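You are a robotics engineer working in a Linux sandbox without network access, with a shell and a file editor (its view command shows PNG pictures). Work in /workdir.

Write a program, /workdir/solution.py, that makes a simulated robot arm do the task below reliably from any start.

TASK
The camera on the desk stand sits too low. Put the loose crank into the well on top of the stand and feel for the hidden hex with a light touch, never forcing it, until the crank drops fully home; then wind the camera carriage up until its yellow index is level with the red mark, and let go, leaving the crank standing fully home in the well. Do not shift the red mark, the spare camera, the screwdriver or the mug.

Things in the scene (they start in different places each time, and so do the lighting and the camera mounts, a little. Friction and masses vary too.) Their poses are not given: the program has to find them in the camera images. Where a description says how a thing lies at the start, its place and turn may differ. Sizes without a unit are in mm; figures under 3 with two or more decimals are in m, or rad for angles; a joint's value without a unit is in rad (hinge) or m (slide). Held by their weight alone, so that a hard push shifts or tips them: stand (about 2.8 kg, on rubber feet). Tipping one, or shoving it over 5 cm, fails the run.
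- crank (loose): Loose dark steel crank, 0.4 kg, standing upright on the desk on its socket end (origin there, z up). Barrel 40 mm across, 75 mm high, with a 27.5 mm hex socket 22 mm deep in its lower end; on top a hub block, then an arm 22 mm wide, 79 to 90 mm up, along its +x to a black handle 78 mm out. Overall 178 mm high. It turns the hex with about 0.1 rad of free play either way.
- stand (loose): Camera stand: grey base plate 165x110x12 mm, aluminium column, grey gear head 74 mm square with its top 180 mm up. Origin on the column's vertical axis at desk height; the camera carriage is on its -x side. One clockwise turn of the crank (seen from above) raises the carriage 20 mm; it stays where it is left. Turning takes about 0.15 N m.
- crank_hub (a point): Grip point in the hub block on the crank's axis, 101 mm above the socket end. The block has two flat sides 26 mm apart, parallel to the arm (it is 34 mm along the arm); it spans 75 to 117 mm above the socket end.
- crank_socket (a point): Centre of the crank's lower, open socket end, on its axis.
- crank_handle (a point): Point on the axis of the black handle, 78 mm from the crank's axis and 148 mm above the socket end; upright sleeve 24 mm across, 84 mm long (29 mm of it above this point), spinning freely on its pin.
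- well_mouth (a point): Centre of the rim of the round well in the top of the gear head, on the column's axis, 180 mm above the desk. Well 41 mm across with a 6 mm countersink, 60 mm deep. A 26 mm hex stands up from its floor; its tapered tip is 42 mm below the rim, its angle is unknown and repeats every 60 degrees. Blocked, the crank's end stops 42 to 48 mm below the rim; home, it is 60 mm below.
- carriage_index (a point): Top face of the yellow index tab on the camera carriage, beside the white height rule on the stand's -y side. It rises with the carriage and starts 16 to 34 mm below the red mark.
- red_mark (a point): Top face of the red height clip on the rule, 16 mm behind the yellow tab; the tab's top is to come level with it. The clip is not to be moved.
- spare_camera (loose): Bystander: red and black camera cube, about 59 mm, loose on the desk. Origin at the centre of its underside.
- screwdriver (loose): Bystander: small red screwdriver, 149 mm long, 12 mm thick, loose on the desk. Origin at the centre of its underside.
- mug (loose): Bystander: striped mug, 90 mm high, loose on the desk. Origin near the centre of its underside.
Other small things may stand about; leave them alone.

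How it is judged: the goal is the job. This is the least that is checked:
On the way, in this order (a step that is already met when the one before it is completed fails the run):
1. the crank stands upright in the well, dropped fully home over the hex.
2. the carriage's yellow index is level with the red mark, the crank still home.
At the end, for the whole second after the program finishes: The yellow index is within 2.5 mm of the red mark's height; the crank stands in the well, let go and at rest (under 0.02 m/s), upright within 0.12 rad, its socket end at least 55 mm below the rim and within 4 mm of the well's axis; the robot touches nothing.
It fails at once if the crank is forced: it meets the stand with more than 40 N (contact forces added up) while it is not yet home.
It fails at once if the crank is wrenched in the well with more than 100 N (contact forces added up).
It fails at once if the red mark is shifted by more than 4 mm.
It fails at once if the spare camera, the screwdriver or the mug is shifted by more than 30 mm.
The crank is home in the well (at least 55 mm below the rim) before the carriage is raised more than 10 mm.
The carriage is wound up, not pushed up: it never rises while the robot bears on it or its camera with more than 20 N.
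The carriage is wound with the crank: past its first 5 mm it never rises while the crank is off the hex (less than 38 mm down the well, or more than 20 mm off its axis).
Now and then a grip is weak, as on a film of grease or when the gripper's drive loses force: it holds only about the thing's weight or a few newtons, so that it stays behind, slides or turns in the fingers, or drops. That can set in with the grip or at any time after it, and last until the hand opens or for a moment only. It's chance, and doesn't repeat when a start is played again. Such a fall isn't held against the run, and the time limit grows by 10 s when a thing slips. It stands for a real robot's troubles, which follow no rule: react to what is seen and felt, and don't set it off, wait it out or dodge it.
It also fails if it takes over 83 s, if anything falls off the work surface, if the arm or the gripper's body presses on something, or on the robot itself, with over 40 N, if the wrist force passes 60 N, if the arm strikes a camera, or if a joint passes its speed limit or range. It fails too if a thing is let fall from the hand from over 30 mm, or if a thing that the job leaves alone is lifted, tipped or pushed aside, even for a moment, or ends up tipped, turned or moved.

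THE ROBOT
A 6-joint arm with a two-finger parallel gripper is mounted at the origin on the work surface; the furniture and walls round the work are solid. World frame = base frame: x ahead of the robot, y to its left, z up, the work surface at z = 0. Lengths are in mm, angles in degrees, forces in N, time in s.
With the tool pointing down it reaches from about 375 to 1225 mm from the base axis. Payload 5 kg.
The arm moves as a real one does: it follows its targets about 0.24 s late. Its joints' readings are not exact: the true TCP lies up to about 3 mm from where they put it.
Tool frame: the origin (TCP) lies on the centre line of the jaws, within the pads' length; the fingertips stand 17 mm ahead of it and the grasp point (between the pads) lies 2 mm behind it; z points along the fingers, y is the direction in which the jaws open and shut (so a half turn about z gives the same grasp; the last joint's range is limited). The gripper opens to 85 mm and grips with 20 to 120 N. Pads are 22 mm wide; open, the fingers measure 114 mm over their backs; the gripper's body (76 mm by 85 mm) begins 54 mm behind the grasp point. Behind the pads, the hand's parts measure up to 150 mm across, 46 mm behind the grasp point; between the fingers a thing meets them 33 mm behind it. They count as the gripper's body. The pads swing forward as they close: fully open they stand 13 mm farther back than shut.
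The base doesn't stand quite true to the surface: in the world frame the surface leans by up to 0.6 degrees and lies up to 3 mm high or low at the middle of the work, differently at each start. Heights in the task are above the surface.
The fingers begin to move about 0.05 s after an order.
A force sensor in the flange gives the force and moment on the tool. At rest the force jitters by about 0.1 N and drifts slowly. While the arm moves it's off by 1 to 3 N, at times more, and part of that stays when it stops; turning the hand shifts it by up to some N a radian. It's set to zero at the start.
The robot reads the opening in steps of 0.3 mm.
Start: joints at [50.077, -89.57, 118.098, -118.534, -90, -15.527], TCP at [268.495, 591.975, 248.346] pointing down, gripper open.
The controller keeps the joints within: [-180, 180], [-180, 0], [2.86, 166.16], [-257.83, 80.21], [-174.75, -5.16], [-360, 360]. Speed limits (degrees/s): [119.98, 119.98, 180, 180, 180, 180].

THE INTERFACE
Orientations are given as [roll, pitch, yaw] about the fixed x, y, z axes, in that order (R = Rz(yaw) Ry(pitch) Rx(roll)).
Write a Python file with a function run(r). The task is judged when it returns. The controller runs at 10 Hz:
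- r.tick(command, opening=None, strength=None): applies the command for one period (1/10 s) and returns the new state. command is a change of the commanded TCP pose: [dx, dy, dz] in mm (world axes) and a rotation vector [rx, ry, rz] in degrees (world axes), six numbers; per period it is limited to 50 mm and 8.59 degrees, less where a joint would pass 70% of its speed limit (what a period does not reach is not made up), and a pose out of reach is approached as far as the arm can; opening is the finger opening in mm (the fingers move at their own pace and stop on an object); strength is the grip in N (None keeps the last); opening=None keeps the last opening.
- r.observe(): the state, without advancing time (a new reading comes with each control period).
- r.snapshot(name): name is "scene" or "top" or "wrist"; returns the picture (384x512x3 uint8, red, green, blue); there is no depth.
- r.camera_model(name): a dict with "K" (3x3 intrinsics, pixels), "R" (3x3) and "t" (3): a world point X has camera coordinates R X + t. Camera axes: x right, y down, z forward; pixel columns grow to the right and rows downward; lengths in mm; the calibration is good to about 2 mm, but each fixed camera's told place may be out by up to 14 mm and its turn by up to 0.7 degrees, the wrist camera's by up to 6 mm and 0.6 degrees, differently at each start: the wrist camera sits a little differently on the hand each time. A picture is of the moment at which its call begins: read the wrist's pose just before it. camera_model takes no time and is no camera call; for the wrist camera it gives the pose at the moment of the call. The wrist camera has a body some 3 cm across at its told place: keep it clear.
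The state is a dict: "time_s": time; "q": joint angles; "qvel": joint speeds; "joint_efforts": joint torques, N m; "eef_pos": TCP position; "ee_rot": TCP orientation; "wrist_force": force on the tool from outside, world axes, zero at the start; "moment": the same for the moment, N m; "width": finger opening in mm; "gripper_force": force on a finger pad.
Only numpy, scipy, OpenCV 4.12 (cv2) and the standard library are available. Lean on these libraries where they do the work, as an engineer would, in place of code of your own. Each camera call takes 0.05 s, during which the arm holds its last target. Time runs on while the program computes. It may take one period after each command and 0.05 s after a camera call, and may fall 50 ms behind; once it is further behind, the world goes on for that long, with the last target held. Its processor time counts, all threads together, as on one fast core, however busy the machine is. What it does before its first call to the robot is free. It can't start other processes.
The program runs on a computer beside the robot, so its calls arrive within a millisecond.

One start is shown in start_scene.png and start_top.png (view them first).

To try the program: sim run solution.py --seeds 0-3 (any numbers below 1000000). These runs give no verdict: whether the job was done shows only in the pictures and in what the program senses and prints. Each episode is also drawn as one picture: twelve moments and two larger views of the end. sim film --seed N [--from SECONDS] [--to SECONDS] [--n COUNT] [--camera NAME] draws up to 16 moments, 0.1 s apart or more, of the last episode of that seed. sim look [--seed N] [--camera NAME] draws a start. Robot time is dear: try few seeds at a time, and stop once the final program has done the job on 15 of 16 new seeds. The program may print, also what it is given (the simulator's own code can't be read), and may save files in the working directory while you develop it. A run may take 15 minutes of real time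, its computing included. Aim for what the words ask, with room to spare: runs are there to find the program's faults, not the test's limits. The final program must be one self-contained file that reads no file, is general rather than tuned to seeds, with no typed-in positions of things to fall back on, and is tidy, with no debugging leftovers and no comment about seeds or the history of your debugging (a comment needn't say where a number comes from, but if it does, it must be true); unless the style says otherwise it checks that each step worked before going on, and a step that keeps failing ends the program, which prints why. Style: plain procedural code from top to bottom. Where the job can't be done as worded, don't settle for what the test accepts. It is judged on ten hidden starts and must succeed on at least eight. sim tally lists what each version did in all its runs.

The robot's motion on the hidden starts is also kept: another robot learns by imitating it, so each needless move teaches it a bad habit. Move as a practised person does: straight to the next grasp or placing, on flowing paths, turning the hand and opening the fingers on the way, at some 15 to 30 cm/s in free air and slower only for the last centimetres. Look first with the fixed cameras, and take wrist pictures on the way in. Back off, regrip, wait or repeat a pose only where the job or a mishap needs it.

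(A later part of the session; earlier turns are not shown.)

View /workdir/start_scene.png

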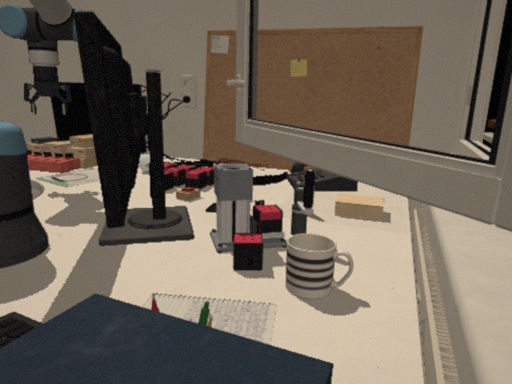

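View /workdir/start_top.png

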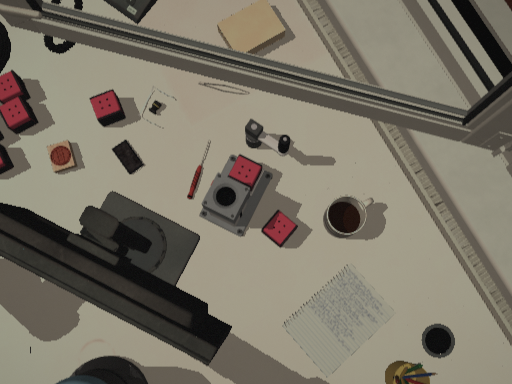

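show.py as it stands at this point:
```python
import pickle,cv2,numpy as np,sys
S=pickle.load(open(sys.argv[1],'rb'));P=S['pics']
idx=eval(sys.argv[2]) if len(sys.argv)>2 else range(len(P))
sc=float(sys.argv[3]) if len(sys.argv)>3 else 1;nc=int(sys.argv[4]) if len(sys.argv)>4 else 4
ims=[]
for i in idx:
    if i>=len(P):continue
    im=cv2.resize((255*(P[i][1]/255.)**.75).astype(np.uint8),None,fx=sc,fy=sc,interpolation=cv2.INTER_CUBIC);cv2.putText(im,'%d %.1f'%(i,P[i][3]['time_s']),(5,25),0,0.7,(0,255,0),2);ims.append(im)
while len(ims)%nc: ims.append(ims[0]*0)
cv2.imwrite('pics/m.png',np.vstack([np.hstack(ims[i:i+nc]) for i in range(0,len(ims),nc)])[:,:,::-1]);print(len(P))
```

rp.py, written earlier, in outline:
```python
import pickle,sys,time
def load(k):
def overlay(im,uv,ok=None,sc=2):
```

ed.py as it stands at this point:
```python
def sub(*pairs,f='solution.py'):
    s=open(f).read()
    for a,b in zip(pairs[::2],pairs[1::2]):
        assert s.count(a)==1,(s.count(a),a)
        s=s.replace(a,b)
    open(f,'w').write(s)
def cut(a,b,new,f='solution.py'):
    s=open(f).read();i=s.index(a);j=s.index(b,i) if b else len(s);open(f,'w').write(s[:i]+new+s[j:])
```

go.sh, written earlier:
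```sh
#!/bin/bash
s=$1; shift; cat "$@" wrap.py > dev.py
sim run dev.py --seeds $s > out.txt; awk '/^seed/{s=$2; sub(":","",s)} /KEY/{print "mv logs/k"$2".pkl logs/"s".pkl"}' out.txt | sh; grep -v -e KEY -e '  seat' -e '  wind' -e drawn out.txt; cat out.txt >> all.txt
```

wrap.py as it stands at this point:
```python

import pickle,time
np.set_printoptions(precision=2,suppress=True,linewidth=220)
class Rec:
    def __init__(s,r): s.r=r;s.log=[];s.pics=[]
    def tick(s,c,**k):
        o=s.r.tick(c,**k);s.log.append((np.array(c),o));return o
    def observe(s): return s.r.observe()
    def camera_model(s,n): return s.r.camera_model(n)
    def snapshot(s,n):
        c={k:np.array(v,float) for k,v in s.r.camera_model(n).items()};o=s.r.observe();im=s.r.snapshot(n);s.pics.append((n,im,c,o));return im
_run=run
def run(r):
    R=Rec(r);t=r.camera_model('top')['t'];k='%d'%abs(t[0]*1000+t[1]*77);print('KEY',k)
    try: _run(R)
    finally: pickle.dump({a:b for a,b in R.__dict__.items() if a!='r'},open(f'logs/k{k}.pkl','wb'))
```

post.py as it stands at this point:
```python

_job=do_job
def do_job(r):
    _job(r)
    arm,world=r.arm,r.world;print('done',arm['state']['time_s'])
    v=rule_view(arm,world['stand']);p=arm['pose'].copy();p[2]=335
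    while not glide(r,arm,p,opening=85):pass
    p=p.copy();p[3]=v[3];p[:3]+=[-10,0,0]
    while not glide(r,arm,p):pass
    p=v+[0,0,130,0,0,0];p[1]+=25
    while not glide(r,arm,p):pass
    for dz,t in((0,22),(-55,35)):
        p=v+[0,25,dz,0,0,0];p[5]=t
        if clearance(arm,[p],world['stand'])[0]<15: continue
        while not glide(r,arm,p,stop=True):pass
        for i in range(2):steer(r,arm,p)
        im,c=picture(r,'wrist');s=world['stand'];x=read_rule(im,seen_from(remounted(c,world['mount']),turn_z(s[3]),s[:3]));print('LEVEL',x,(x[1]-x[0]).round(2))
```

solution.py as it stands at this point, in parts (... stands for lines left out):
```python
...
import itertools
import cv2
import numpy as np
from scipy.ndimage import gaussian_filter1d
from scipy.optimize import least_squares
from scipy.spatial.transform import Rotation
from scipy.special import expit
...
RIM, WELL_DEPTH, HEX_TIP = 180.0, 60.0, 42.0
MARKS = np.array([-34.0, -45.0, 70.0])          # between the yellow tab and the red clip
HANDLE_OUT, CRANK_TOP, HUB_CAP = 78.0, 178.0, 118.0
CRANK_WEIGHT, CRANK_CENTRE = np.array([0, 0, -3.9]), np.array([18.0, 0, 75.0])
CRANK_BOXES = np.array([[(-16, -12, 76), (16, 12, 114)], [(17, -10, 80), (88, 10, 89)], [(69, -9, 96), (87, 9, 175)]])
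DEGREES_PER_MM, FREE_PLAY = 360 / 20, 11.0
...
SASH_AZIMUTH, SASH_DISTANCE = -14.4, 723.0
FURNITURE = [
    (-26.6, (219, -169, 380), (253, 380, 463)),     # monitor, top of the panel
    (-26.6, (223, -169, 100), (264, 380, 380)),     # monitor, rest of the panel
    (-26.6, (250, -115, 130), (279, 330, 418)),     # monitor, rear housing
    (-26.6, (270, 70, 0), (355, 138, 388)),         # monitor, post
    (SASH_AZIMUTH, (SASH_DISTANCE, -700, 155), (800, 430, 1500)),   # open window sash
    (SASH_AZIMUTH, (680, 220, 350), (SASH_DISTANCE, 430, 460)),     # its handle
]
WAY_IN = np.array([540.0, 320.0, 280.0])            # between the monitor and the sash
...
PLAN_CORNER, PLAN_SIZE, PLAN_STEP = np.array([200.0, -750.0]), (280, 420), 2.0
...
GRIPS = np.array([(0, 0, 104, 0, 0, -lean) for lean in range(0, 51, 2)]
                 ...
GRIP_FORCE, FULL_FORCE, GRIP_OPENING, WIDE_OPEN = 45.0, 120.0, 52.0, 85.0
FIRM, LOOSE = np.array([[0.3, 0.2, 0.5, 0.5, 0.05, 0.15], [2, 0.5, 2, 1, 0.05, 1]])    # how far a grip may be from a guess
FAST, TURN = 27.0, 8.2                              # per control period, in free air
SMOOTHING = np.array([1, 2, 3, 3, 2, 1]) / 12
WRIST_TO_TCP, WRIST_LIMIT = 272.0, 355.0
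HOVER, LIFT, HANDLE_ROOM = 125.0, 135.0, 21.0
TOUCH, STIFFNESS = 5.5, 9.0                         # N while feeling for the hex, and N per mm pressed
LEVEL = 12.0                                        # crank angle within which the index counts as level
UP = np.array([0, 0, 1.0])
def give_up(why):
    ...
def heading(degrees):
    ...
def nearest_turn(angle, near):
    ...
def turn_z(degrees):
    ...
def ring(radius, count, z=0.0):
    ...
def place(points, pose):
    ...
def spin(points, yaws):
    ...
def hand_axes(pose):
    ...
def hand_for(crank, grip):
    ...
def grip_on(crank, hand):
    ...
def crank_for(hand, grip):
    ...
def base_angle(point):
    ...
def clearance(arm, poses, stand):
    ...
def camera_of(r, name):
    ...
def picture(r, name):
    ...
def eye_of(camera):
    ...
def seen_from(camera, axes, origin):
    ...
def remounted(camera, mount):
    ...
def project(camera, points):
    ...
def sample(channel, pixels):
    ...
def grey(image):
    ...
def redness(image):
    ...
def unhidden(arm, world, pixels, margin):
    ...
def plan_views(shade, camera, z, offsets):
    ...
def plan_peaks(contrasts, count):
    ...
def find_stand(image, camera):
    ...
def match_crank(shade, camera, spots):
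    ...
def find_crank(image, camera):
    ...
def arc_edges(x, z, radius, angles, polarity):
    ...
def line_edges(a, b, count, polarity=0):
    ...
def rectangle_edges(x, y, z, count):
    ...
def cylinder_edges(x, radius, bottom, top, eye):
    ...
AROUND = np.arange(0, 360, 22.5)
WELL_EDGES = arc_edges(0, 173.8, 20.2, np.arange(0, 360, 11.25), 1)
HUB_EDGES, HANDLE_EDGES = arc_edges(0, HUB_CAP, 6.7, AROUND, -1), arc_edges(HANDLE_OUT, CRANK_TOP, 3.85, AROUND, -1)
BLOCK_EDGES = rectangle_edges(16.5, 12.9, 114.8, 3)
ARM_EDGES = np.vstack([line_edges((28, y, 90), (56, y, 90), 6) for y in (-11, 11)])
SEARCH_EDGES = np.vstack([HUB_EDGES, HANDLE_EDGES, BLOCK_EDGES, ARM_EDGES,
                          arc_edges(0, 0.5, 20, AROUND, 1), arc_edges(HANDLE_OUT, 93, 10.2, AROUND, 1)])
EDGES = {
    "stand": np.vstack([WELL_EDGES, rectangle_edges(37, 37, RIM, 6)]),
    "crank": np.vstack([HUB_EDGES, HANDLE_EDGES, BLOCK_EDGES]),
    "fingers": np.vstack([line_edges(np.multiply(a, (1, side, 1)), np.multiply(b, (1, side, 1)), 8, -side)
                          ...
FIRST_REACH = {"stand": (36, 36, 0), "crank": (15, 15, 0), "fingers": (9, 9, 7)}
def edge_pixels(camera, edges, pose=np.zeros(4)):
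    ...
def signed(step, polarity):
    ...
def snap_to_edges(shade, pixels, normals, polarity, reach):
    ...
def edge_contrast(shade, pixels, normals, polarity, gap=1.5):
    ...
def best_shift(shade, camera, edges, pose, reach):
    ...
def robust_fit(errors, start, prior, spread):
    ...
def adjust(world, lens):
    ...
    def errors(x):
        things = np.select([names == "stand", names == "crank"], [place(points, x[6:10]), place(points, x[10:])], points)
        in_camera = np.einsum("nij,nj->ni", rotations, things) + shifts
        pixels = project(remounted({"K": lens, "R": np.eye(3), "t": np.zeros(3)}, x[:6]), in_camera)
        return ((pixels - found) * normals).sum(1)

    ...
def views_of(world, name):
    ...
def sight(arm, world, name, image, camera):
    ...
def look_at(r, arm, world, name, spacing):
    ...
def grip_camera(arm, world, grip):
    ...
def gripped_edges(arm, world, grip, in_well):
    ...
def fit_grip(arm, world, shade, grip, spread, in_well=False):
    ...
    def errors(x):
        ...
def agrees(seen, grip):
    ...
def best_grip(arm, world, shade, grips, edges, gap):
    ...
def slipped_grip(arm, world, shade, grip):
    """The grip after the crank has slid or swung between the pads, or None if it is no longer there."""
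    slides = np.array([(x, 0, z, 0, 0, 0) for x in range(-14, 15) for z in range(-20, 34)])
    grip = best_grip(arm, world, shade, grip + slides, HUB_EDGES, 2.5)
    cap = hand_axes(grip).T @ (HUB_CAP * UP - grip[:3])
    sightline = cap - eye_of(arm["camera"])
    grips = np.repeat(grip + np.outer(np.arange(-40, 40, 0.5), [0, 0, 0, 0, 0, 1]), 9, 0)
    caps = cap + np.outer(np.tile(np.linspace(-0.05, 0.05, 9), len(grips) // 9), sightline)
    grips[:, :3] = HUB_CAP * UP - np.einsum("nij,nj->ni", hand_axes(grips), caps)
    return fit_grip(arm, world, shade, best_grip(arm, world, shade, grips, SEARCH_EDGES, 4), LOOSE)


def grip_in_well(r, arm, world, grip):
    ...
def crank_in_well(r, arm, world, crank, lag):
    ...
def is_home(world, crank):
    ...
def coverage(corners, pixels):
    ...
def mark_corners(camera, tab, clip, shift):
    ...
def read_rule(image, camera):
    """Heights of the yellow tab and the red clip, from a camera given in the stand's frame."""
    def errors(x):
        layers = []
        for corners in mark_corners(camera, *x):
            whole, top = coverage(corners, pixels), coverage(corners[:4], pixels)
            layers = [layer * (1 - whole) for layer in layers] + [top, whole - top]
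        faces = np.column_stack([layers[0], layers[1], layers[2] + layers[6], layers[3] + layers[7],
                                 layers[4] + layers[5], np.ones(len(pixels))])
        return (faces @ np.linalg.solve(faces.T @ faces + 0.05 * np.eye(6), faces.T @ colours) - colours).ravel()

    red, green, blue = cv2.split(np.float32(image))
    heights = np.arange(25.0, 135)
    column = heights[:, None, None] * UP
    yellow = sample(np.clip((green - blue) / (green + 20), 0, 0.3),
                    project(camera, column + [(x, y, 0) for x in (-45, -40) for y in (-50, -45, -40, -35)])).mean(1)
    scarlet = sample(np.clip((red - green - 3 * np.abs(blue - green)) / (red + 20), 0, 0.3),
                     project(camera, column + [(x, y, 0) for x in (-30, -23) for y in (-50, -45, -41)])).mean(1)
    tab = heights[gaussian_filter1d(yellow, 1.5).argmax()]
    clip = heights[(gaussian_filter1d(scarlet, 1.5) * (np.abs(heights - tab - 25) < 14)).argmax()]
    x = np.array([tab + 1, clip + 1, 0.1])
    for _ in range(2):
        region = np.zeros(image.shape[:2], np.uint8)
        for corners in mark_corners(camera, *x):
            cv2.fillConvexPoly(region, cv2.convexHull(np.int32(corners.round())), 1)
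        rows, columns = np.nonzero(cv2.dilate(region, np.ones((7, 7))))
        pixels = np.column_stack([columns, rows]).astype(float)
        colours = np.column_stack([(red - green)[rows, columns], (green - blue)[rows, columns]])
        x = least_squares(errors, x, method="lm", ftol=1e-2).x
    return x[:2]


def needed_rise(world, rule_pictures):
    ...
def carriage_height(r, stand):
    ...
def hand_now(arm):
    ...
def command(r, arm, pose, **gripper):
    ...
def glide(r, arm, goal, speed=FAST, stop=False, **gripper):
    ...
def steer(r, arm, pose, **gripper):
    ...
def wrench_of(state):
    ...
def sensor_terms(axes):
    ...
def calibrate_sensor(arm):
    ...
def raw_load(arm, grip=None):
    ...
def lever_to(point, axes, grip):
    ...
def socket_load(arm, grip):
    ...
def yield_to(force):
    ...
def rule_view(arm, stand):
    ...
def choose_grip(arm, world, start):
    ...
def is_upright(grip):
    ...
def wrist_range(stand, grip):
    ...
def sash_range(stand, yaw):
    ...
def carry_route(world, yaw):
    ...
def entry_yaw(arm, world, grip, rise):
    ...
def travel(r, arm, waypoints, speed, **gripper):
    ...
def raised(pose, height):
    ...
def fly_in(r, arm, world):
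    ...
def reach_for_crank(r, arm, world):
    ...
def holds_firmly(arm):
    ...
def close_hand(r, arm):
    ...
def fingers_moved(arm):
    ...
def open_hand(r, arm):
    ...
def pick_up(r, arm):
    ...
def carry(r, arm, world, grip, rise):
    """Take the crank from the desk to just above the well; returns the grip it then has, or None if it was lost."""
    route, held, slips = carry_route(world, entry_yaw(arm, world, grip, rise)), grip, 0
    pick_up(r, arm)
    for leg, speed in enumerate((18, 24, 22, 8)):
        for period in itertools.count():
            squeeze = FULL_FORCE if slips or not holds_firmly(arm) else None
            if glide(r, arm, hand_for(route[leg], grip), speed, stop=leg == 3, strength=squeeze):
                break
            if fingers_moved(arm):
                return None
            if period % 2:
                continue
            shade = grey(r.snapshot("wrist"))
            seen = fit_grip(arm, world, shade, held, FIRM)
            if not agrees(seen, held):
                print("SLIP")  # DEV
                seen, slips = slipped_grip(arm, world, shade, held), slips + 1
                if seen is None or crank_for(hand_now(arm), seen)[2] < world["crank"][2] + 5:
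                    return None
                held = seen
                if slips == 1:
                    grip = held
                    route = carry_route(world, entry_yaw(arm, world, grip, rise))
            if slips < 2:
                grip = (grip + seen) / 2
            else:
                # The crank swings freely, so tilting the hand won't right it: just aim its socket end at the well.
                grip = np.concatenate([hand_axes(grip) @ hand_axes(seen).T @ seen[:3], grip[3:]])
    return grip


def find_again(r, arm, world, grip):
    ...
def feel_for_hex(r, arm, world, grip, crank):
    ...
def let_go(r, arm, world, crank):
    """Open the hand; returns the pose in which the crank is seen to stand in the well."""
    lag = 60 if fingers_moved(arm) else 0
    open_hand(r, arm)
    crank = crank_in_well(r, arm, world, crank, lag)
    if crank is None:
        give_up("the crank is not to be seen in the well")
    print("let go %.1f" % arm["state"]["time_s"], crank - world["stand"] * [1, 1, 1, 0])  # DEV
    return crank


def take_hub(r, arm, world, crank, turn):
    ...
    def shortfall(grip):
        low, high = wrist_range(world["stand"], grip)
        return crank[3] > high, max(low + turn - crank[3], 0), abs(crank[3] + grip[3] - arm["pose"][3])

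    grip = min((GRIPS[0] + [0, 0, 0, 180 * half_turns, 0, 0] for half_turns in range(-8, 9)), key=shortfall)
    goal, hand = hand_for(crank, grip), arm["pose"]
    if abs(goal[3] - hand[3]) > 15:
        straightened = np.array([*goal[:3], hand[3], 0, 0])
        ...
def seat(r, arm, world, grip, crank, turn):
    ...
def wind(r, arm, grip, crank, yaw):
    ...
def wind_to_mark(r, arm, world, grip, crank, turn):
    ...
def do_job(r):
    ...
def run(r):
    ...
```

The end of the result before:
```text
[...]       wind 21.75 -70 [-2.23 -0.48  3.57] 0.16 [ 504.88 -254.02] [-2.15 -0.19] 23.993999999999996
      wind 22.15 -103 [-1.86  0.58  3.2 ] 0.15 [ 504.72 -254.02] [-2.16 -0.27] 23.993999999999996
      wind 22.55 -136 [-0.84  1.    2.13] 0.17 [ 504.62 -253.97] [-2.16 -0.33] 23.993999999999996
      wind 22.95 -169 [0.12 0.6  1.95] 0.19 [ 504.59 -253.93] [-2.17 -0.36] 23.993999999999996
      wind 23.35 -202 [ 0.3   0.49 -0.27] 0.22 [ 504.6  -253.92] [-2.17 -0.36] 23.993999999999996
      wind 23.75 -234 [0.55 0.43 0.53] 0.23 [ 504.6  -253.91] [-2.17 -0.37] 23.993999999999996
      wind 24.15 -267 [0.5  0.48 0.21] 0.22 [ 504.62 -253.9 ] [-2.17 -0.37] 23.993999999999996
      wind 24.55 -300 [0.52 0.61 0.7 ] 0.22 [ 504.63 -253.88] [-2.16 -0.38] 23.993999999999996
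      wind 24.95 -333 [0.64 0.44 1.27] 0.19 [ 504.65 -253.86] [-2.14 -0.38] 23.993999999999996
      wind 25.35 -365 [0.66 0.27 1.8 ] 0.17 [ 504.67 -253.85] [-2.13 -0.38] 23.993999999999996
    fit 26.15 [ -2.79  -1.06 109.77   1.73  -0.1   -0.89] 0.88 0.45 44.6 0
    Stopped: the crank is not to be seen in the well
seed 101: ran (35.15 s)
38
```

```bash
cd /workdir && python show.py logs/100.pkl "[3,5,7,8,9,10,11,12,13,14,15,37]" 0.9 4; python rp.py 100 | head -40; python show.py logs/100.pkl "[3,5,7,8,9,10,11,12,13,14,15,37]" 0.9 4
```

View /workdir/pics/m.png

```text
38
crank score [ 461.2 -498.     0.    74. ] 0.9008067624400192
2 fingers 1 [ 0.17 -4.47 -0.37 -0.18  0.07  0.29]
7 stand 4.45 72 2 [ 0.18 -4.81 -0.27 -0.04  0.07  0.28] [ 503.31 -254.84   -1.22  122.12] [ 466.51 -478.84    0.     74.  ] 0.02
8 stand 4.7 73 3 [ 0.24 -4.98 -0.23  0.03  0.09  0.28] [ 503.46 -254.45   -0.77  122.18] [ 466.51 -478.84    0.     74.  ] 0.015
9 stand 4.85 73 4 [-0.02 -5.23 -0.1   0.15  0.01  0.31] [ 503.73 -254.3    -0.41  122.09] [ 466.51 -478.84    0.     74.  ] 0.016
10 crank 5.8 74 5 [-0.01 -5.27 -0.08  0.16  0.01  0.31] [ 503.73 -254.31   -0.38  122.09] [ 466.54 -480.37   -0.37   73.41] 0.022
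11 crank 5.95 74 6 [ 0.08 -5.54 -0.02  0.27  0.04  0.3 ] [ 503.67 -254.33   -0.2   122.08] [ 466.37 -480.25   -0.34   73.28] 0.018
12 crank 6.2 74 7 [ 0.06 -6.24  0.24  0.57  0.03  0.29] [ 503.64 -254.44    0.26  122.11] [ 466.32 -478.8     3.03   73.43] 0.02
13 crank 6.55 74 7 [ 0.06 -6.24  0.24  0.57  0.03  0.29] [ 503.64 -254.44    0.26  122.11] [ 466.32 -478.8     3.03   73.43] 0.022
14 crank 7.5 73 7 [ 0.06 -6.24  0.24  0.57  0.03  0.29] [ 503.64 -254.44    0.26  122.11] [ 466.32 -478.8     3.03   73.43] 0.011
crank score [ 461.2 -498.     0.    74. ] 0.9008067624400192
8 stand 4.7 73 1 [-0.01 -0.23  0.52 -0.03  0.1   0.05] [ 501.43 -258.71    0.4   121.44] [ 464.63 -482.71    0.     74.  ] 0.024
9 stand 4.85 73 2 [-0.27 -1.89 -0.87  0.05  0.15  0.34] [ 502.17 -256.72    1.12  121.86] [ 464.63 -482.71    0.     74.  ] 0.018
10 crank 5.8 74 3 [-0.29 -1.92 -0.6  -0.02  0.17  0.33] [ 502.09 -256.6     0.63  121.82] [ 464.8  -482.58    0.78   73.24] 0.024
11 crank 5.95 74 4 [-0.35 -2.23 -0.41  0.19  0.22  0.35] [ 501.77 -256.84    0.94  121.87] [ 464.42 -482.61    0.93   73.14] 0.017
12 crank 6.2 74 5 [-0.55 -3.62  1.03  0.63  0.2   0.37] [ 501.54 -257.07    0.47  121.98] [ 464.25 -481.06    3.72   73.35] 0.019
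13 crank 6.55 74 5 [-0.55 -3.62  1.03  0.63  0.2   0.37] [ 501.54 -257.07    0.47  121.98] [ 464.25 -481.06    3.72   73.35] 0.019
14 crank 7.5 73 5 [-0.55 -3.62  1.03  0.63  0.2   0.37] [ 501.54 -257.07    0.47  121.98] [ 464.25 -481.06    3.72   73.35] 0.009

38
```

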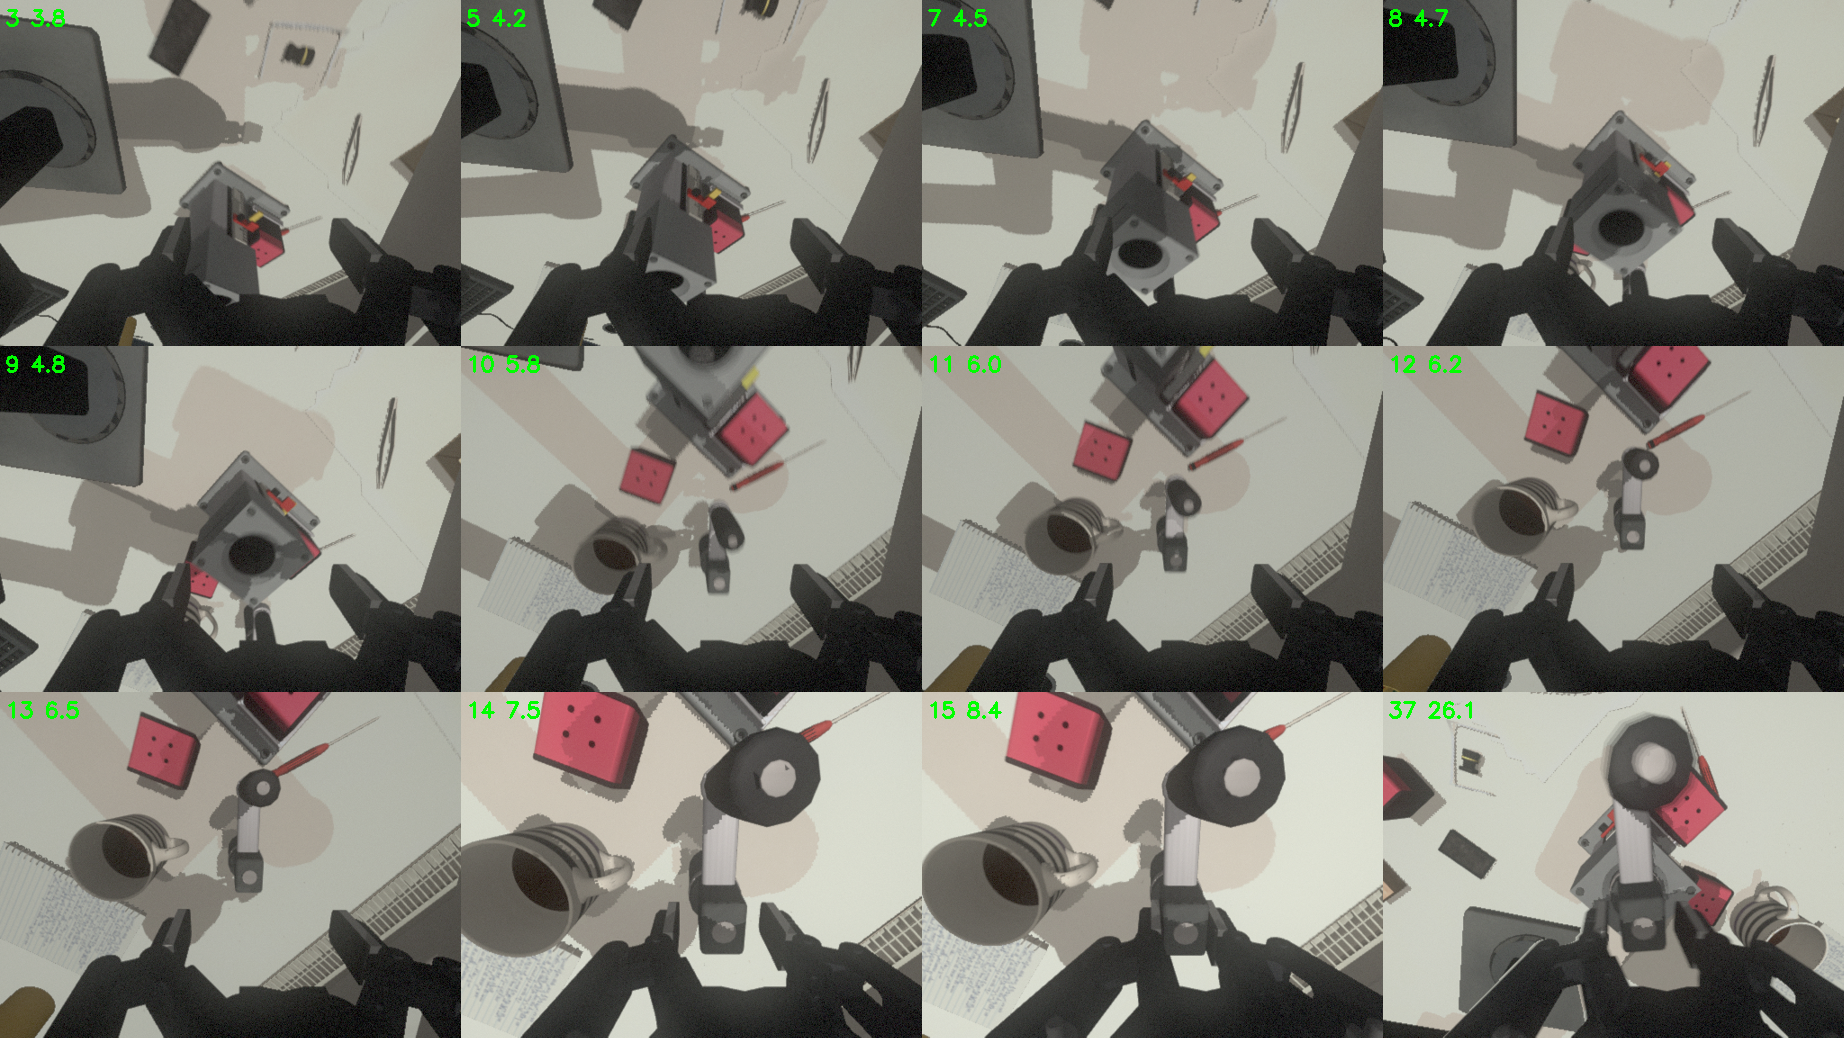

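```bash
cd /workdir && cat > z4.py <<'E'
from rp import *
d=[180.7,0,0,174.15,119.85,116.55];a=[0,-612.7,-571.55,0,0,0];al=np.radians([90,0,0,90,-90,0])
def fk(q):
    T=np.diag([-1.,-1,1,1])
    for i,t in enumerate(np.radians(q)):
        c,s,ca,sa=np.cos(t),np.sin(t),np.cos(al[i]),np.sin(al[i])
        T=T@np.array([[c,-s*ca,s*sa,a[i]*c],[s,c*ca,-c*sa,a[i]*s],[0,sa,ca,d[i]],[0,0,0,1]])
    return T
def lagged(cam,s,tau):
    q=np.array(s['q']);D=fk(q-tau*np.array(s['qvel']))@np.linalg.inv(fk(q));Di=np.linalg.inv(D)
    return seen_from(cam,Di[:3,:3],Di[:3,3])
def rep(k,tau):
    S=load(k);P=S['pics'];top=P[0];arm=S['arm']
    world={'mount':np.zeros(6),'sightings':[],'stand':find_stand(*top[1:3]),'crank':find_crank(*top[1:3])};tot=0;rule=[]
    for i,(n,im,cam,s) in enumerate(P):
        if n!='wrist' or i<2:continue
        if s['width']<45:break
        arm['state']=s;cam=lagged(cam,s,tau)
        if views_of(world,'fingers')<1: sight(arm,world,'fingers',np.maximum(im,P[1][1]),arm['camera'])
        if i<7: rule.append((im,cam));continue
        for name in('stand','crank'):
            c=remounted(cam,world['mount']);pts=place(EDGES[name][:32 if name=='stand' else 16,:3],world[name])
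            if np.linalg.norm(eye_of(c)-pts.mean(0))>300 or not unhidden(arm,world,project(c,pts),3).all() or (name=='crank' and not views_of(world,'stand')):continue
            sight(arm,world,name,im,cam);tot+=1
    names,R,t,pts,found,normals=map(np.concatenate,zip(*world['sightings']));x=np.r_[world['mount'],world['stand'],world['crank']]
    th=np.select([names=='stand',names=='crank'],[place(pts,x[6:10]),place(pts,x[10:])],pts)
    px=project(remounted({'K':arm['camera']['K'],'R':np.eye(3),'t':np.zeros(3)},x[:6]),np.einsum('nij,nj->ni',R,th)+t)
    e=((px-found)*normals).sum(1)
    st=world['stand'];rs=[np.diff(read_rule(im,seen_from(remounted(c,world['mount']),turn_z(st[3]),st[:3])))[0] for im,c in rule]
    return '%.3f'%np.minimum(abs(e),.8).mean(),len(world['sightings'])-1,tot,x[:6],x[[8,12]],np.array(rs)
if __name__=='__main__':
    import builtins;pr=print
    for k in sys.argv[1:]:
        for tau in(-.01,0,.005,.01,.02):
            o=rep(k,tau);pr(k,tau,*o)
        pr()
E
python z4.py 100 101 2 10 11 13 22 7 | grep -v score
```

```text
100 -0.01 0.336 5 8 [ 0.1  -6.01  0.13  0.47  0.05  0.3 ] [0.22 0.45] [28.08 28.53 29.07 29.64 29.88]
100 0 0.341 6 8 [ 0.06 -6.26  0.24  0.57  0.03  0.29] [0.27 3.17] [28.03 28.45 28.97 29.45 29.64]
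100 0.005 0.344 8 8 [ 0.25 -4.03 -0.58 -0.36  0.12  0.33] [-1.34  0.57] [28.85 29.2  29.66 30.12 30.35]
100 0.01 0.311 8 8 [ 0.17 -4.44 -0.43 -0.18  0.09  0.34] [-0.97  0.63] [28.68 29.06 29.53 29.93 30.14]
100 0.02 0.369 8 8 [-0.02 -5.05 -0.17  0.07  0.02  0.34] [-0.64  0.26] [28.52 28.84 29.3  29.59 29.76]

101 -0.01 0.249 10 10 [-1.22 -3.47  1.4  -0.28 -0.25 -0.4 ] [-0.98 -1.62] [22.08 21.84 21.95 22.23 22.22]
101 0 0.176 10 10 [-0.67 -2.95  1.37 -0.47 -0.01 -0.27] [-1.89 -2.79] [22.35 22.12 22.23 22.44 22.43]
101 0.005 0.204 10 10 [-0.38 -2.65  1.35 -0.56  0.12 -0.2 ] [-2.36 -3.3 ] [22.5  22.27 22.38 22.55 22.53]
101 0.01 0.258 10 10 [-0.09 -2.38  1.3  -0.66  0.26 -0.14] [-2.83 -3.79] [22.64 22.41 22.52 22.65 22.63]
101 0.02 0.320 9 9 [ 0.64 -2.27  1.01 -0.73  0.52 -0.23] [-2.64 -4.72] [22.82 22.57 22.65 22.71 22.67]

2 -0.01 0.263 10 13 [ 0.89 -5.34 -2.35 -0.05  0.76 -0.19] [0.1 1.1] [25.01 25.53 25.71 26.02 25.81]
2 0 0.248 13 13 [-1.2  -5.15 -1.56 -0.01  0.06  0.21] [-0.02 -0.04] [25.05 25.5  25.58 25.8  25.62]
2 0.005 0.219 13 13 [-1.56 -4.72 -1.55 -0.14 -0.01  0.4 ] [-0.25 -0.48] [25.17 25.6  25.67 25.81 25.59]
2 0.01 0.253 13 13 [-1.94 -4.17 -1.6  -0.29 -0.09  0.62] [-0.39 -0.82] [25.33 25.73 25.77 25.85 25.59]
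2 0.02 0.285 10 13 [-3.3  -3.3  -1.17 -0.45 -0.5   1.06] [-0.64 -1.14] [25.54 25.86 25.84 25.8  25.51]

10 -0.01 0.285 9 9 [ 1.11 -3.79 -3.07  0.01 -0.87 -0.21] [1.64 3.93] [22.61 22.73 22.91 23.01 23.19]
10 0 0.209 9 9 [ 2.04 -3.39 -3.27 -0.14 -0.52 -0.18] [1.1  2.01] [22.92 23.02 23.17 23.26 23.43]
10 0.005 0.203 9 9 [ 2.48 -3.22 -3.35 -0.2  -0.35 -0.16] [0.85 1.01] [23.08 23.16 23.3  23.37 23.54]
10 0.01 0.228 9 9 [ 2.88 -3.04 -3.44 -0.27 -0.19 -0.15] [ 0.56 -0.02] [23.22 23.3  23.42 23.48 23.65]
10 0.02 0.281 8 8 [ 4.01 -3.02 -3.76 -0.3   0.21 -0.24] [ 0.62 -1.62] [23.47 23.51 23.6  23.62 23.78]

11 -0.01 0.449 11 11 [-2.18 -5.84 -2.75  0.21 -0.06 -0.14] [-2.3  -0.83] [17.63 17.87 18.15 17.94 17.82]
11 0 0.360 11 11 [-1.69 -4.94 -2.83 -0.1   0.17  0.03] [-3.33 -2.25] [17.92 18.14 18.43 18.19 18.07]
11 0.005 0.330 11 11 [-1.51 -4.51 -2.89 -0.27  0.26  0.12] [-3.84 -3.14] [18.06 18.27 18.55 18.31 18.17]
11 0.01 0.323 11 11 [-1.25 -4.13 -2.96 -0.41  0.37  0.19] [-4.31 -3.8 ] [18.19 18.39 18.68 18.43 18.29]
11 0.02 0.349 10 10 [-0.76 -3.47 -3.18 -0.66  0.58  0.26] [-4.86 -5.41] [18.41 18.59 18.89 18.62 18.47]

13 -0.01 0.304 11 11 [-4.11 -3.1   3.26  0.44 -0.24  0.13] [0.67 1.57] [28.19 28.19 28.21 28.85 29.05]
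13 0 0.194 11 11 [-3.36 -2.42  3.03  0.16  0.06  0.18] [-0.24  0.87] [28.59 28.54 28.51 29.16 29.34]
13 0.005 0.234 11 11 [-2.96 -2.02  2.9  -0.01  0.23  0.21] [-0.74  0.67] [28.79 28.71 28.66 29.33 29.52]
13 0.01 0.304 11 11 [-2.66 -1.67  2.81 -0.14  0.35  0.24] [-1.17  0.28] [28.97 28.86 28.79 29.47 29.65]
13 0.02 0.328 8 11 [-5.43 -0.7   3.53 -0.42 -0.64  0.64] [-1.52  0.78] [29.07 28.91 28.73 29.2  29.34]

22 -0.01 0.218 10 12 [-0.64 -3.8  -2.21  0.32  0.09 -0.51] [-1.9  -1.01] [20.1  20.14 19.97 19.71 19.95]
22 0 0.204 12 12 [-1.38 -3.35 -1.81  0.23 -0.17 -0.46] [-2.24 -1.3 ] [20.02 20.07 19.86 19.6  19.83]
22 0.005 0.184 12 12 [-1.19 -3.01 -1.62  0.14 -0.07 -0.27] [-2.7  -1.68] [20.19 20.23 20.   19.73 19.96]
22 0.01 0.227 12 12 [-1.18 -2.57 -1.56  0.06 -0.   -0.01] [-2.91 -1.83] [20.36 20.4  20.14 19.86 20.09]
22 0.02 0.264 10 12 [-2.22 -2.68 -1.19  0.09 -0.42 -0.03] [-3.  -2.5] [20.04 20.14 19.85 19.56 19.78]

7 -0.01 0.291 15 15 [ 1.91 -0.13  0.74 -0.59  0.31  0.01] [3.99 4.19] [21.06 20.96 21.07 21.09 21.4 ]
7 0 0.182 15 15 [ 1.9  -0.42  1.13 -0.53  0.25 -0.17] [3.27 1.77] [20.99 20.86 20.94 20.91 21.19]
7 0.005 0.209 15 15 [ 1.94 -0.54  1.33 -0.49  0.24 -0.24] [2.93 0.68] [20.96 20.82 20.87 20.84 21.1 ]
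7 0.01 0.287 15 15 [ 1.97 -0.64  1.47 -0.46  0.22 -0.32] [ 2.64 -0.21] [20.94 20.78 20.82 20.76 21.01]
7 0.02 0.388 14 15 [ 1.99 -0.51  1.41 -0.57  0.17 -0.5 ] [ 2.33 -3.31] [20.96 20.77 20.77 20.69 20.91]
```

```bash
cd /workdir && cat > z5.py <<'E'
from rp import *
rows=[]
for k in sys.argv[1:]:
    S=load(k);w=S['world'];st=w['stand'];ims=[]
    for n,im,cam,s in S['pics'][2:7]:
        c=seen_from(remounted(cam,w['mount']),turn_z(st[3]),st[:3]);x=read_rule(im,c);print(k,x,x[1]-x[0],eye_of(c))
        cs=mark_corners(c,*x,0);m=cs[[0,3]].reshape(-1,2).mean(0).astype(int);sc=8
        b=cv2.resize((255*(im[m[1]-22:m[1]+23,m[0]-22:m[0]+23]/255.)**.7).astype(np.uint8),None,fx=sc,fy=sc,interpolation=cv2.INTER_CUBIC)
        for p in cs[[0,3],:4].reshape(-1,2): cv2.circle(b,tuple(np.round((p-m+22)*sc+(sc-1)/2).astype(int)),2,(0,255,0),-1)
        ims.append(b)
    rows.append(np.hstack(ims))
cv2.imwrite('pics/m.png',np.vstack(rows)[:,:,::-1])
E
python z5.py 100 13 101
```

View /workdir/pics/m.png

```text
100 [60.53 88.57] 28.03781233246184 [ 188.5  -244.49  303.39]
100 [59.39 87.85] 28.458420343923144 [ 159.22 -230.16  296.45]
100 [58.28 87.26] 28.979610347674893 [ 139.62 -217.46  293.52]
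100 [58.03 87.49] 29.45349416606843 [ 120.14 -191.42  298.77]
100 [58.12 87.77] 29.65036506372622 [ 111.75 -166.81  309.18]
13 [54.65 83.24] 28.591162890904982 [ 158.1  -295.56  303.76]
13 [54.74 83.28] 28.534490210402126 [ 133.38 -274.62  298.02]
13 [54.65 83.16] 28.510595846080797 [ 120.12 -252.66  297.41]
13 [53.88 83.06] 29.17155698531917 [ 115.06 -226.59  301.62]
13 [53.61 82.97] 29.361349063567843 [ 114.83 -195.72  309.42]
101 [54.39 76.74] 22.345893106623166 [ 146.84 -297.62  311.39]
101 [54.64 76.75] 22.117396306540343 [ 123.96 -275.52  302.35]
101 [54.62 76.84] 22.216564532569862 [ 110.04 -256.87  298.1 ]
101 [54.26 76.69] 22.425689364088953 [ 101.91 -221.44  302.05]
101 [53.88 76.3 ] 22.417861010074326 [ 103.12 -189.22  311.9 ]
```

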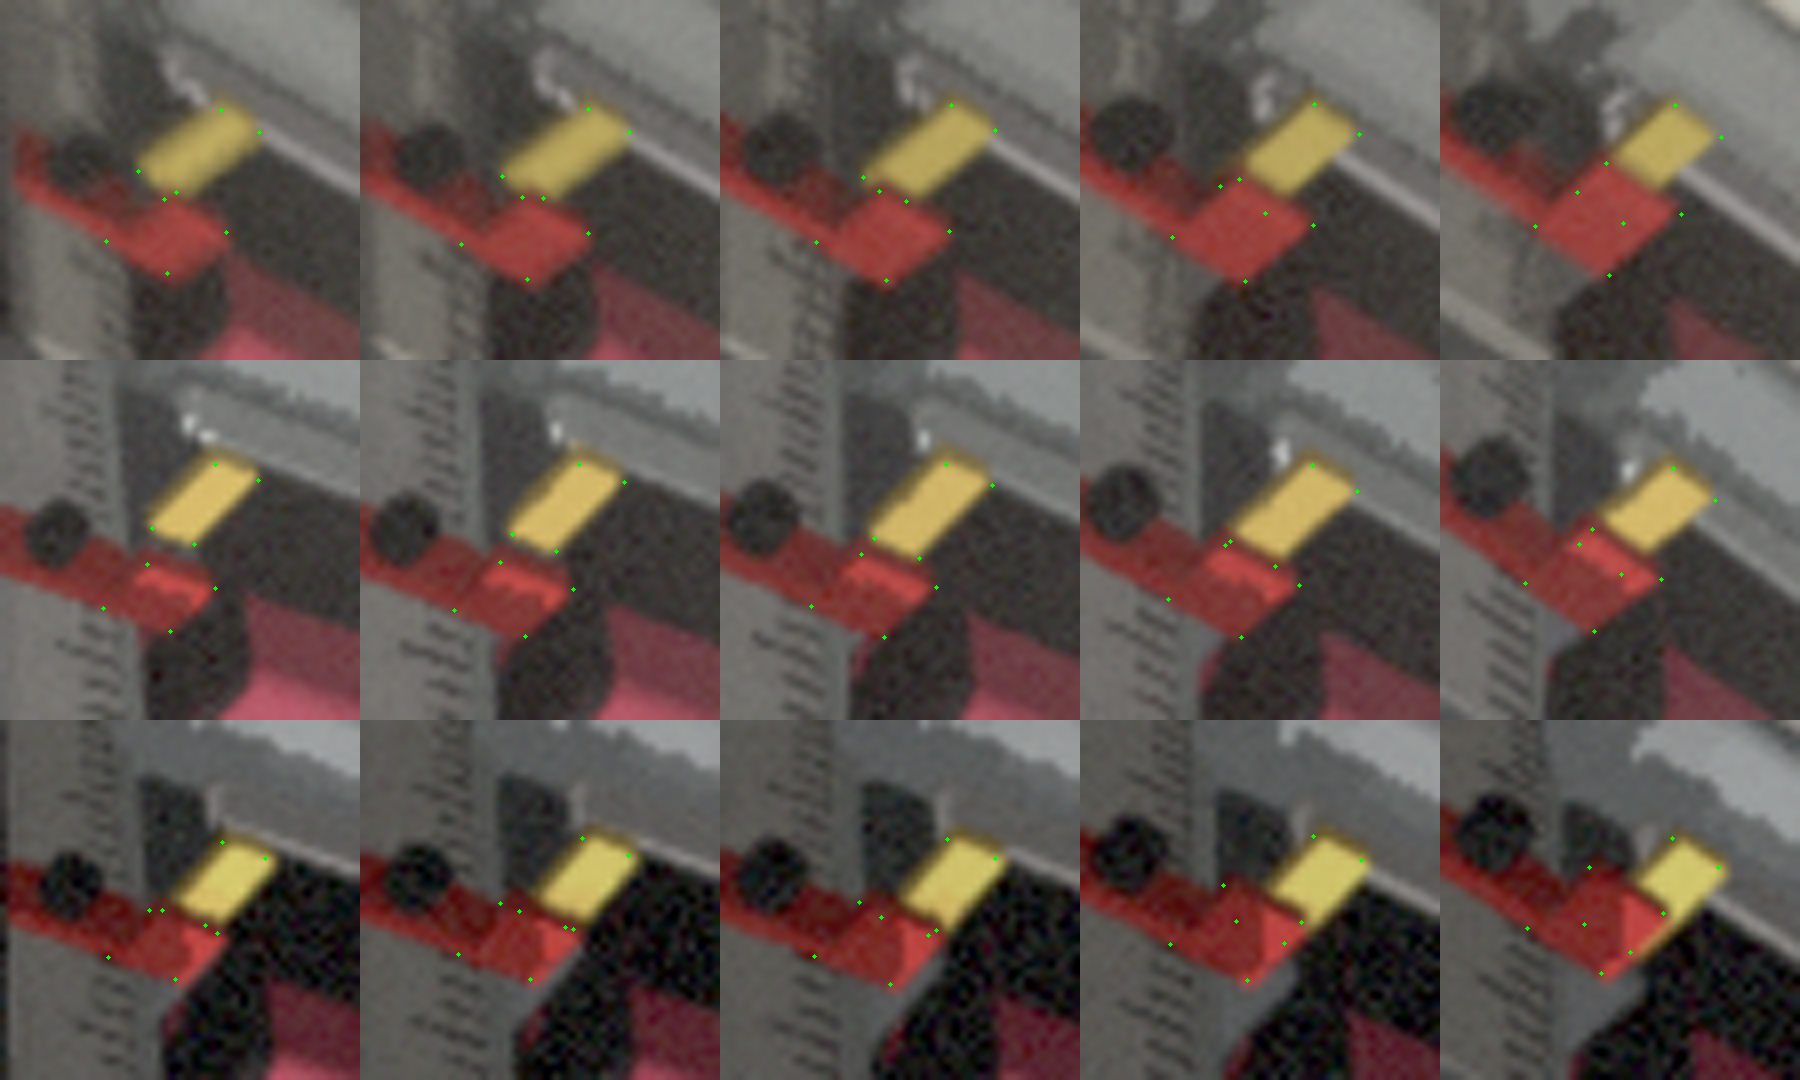

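```bash
cd /workdir && cat > e2.py <<'E'
from ed import *
sub('''            if not agrees(seen, held):
''','''            if leg == period == 0 and seen is not None:
                held = seen
            elif not agrees(seen, held):
''',
'''    crank = crank_in_well(r, arm, world, crank, lag)
    if crank is None:
        give_up("the crank is not to be seen in the well")
    print("let go %.1f" % arm["state"]["time_s"], crank - world["stand"] * [1, 1, 1, 0])  # DEV
    return crank
''','''    for _ in range(4):
        steer(r, arm, arm["pose"])
        standing = crank_in_well(r, arm, world, crank, lag)
        if standing is not None:
            print("let go %.1f" % arm["state"]["time_s"], standing - world["stand"] * [1, 1, 1, 0])  # DEV
            return standing
    give_up("the crank is not to be seen in the well")
''',
'''        low, high = wrist_range(world["stand"], grip)
        return crank[3] > high, max(low + turn - crank[3], 0), abs(crank[3] + grip[3] - arm["pose"][3])

''','''        low, high = wrist_range(world["stand"], grip)
        return crank[3] > high, max(low - least, 0) + max(most - high, 0), abs(crank[3] + grip[3] - arm["pose"][3])

    least, most = sash_range(world["stand"], crank[3])
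    if crank[3] - turn > least:
        least, most = crank[3] - turn, crank[3]
''')
sub('cat "$@" wrap.py > dev.py','''cat "$@" wrap.py | sed 's/heights - tab - 25/heights - tab - GAP[0]/' > dev.py''',f='go.sh')
sub('import pickle,time','import pickle,time\nGAP=[25]',f='wrap.py')
sub("    v=rule_view","    GAP[0]=0;v=rule_view",f='post.py')
sub("    R=Rec(r);","    GAP[0]=25;R=Rec(r);",f='wrap.py')
E
python e2.py; ./go.sh 2,100,102,103 solution.py post.py
```

```text
seed 2: ran (53.6 s)
  peaks (forces smoothed over 0.04 s; joint_speed as a share of its limit): {'wrist_N': 13.32, 'joint_speed': 0.51}
  printed:
    grip [ -0.27   0.   105.84 180.     0.    -4.  ] 16 [ 449.74 -340.85  105.84  190.      0.     -4.  ]
    grip [ -0.27   0.   105.84 180.     0.    -4.  ] 16 [ 449.74 -340.85  105.84  190.      0.     -4.  ]
    grip [ -1.07   0.   107.68 180.     0.    -8.  ] 20 [ 436.65 -342.04  107.68  190.      0.     -8.  ]
    [-1.54 -5.52 -1.37  0.15 -0.06  0.23] [ 581.79 -274.68    0.22  123.46] [ 437.69 -342.88   -0.4     9.24] [3, 6, 1] [ -1.71   0.   107.95 180.     0.    -8.  ]
    24.9 25.4 25.4 25.7 25.5 room 11 entry 109 -38 9
    let go 17.6 [  0.64   0.49 120.    77.37]
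    let go 45.8 [  0.78   0.08 120.    31.9 ]
    The carriage had 25.4 mm to go; the scene camera saw it rise 25.0 mm.
    done 46.9
    LEVEL [78.21 78.62] 0.41
seed 100: ran (25.35 s)
  peaks (forces smoothed over 0.04 s; joint_speed as a share of its limit): {'wrist_N': 6.01, 'joint_speed': 0.36}
  printed:
    grip [  0.   0. 104.   0.   0.   0.] 9 [ 461.2 -498.   104.    74.     0.     0. ]
    grip [  0.   0. 104.   0.   0.   0.] 15 [ 466.51 -478.84  104.     74.      0.      0.  ]
    [ 0.06 -6.24  0.24  0.57  0.03  0.29] [ 503.64 -254.44    0.26  122.11] [ 466.32 -478.8     3.03   73.43] [3, 3, 1] [  0.   0. 104.   0.   0.   0.]
    28.0 28.5 29.0 29.5 29.7 entry 205 202 73
    NOT HOME
    Stopped: the crank is not to be seen in the well
seed 102: ran (30.1 s)
  peaks (forces smoothed over 0.04 s; joint_speed as a share of its limit): {'wrist_N': 5.8, 'joint_speed': 0.59}
  printed:
    grip [  0.   0. 104.   0.   0.   0.] 13 [ 432.8 -406.   104.   176.     0.     0. ]
    grip [  0.   0. 104.   0.   0.   0.] 13 [ 432.8 -406.   104.   176.     0.     0. ]
    grip [  0.   0. 104.   0.   0.  -4.] 21 [ 419.36 -412.04  104.    176.      0.     -4.  ]
    [ 0.82  2.69 -4.05 -0.05  0.1  -0.11] [ 448.59 -260.21   -1.79  130.31] [ 417.87 -412.05   -1.9   176.78] [3, 6, 1] [ -0.03   0.   103.98   0.     0.    -4.  ]
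    17.6 17.5 17.4 17.5 17.2 room 48 entry 177 -10 177
    WEAK LIFT 25.541999999999998 24.324665665626526
    let go 16.4 [ -0.6   -0.19 120.   172.58]
    let go 22.4 [   0.13   -0.22  120.   -147.39]
    The carriage had 17.4 mm to go; the scene camera saw it rise 17.2 mm.
    done 23.6
    LEVEL [74.44 74.78] 0.34
seed 103: ran (35.3 s)
  peaks (forces smoothed over 0.04 s; joint_speed as a share of its limit): {'wrist_N': 5.61, 'joint_speed': 0.55}
  printed:
    grip [  0.   0. 104.   0.   0. -20.] 20 [ 354.  -350.8  104.   154.     0.   -20. ]
    grip [  0.   0. 104.   0.   0. -20.] 20 [ 354.  -350.8  104.   154.     0.   -20. ]
    grip [  0.   0. 104.   0.   0. -18.] 20 [ 354.44 -372.04  104.    154.      0.    -18.  ]
    grip [  0.   0. 104.   0.   0. -18.] 19 [ 352.53 -374.62  101.64  152.03    0.    -18.  ]
    [-3.68 -2.28 -0.82 -0.41 -0.18  0.32] [ 502.77 -283.22   -2.15  122.77] [ 352.91 -374.28   -2.21  152.34] [3, 6, 1] [ -0.07   0.   103.82   0.     0.   -18.  ]
    32.3 32.3 32.4 32.3 32.1 room 25 entry 263 260 152
    let go 15.7 [ -0.    -0.17 120.   263.06]
    let go 25.4 [   0.22   -0.47  120.   -324.78]
    The carriage had 32.3 mm to go; the scene camera saw it rise 30.8 mm.
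    done 26.5
    LEVEL [85.43 85.63] 0.19
4 run
```

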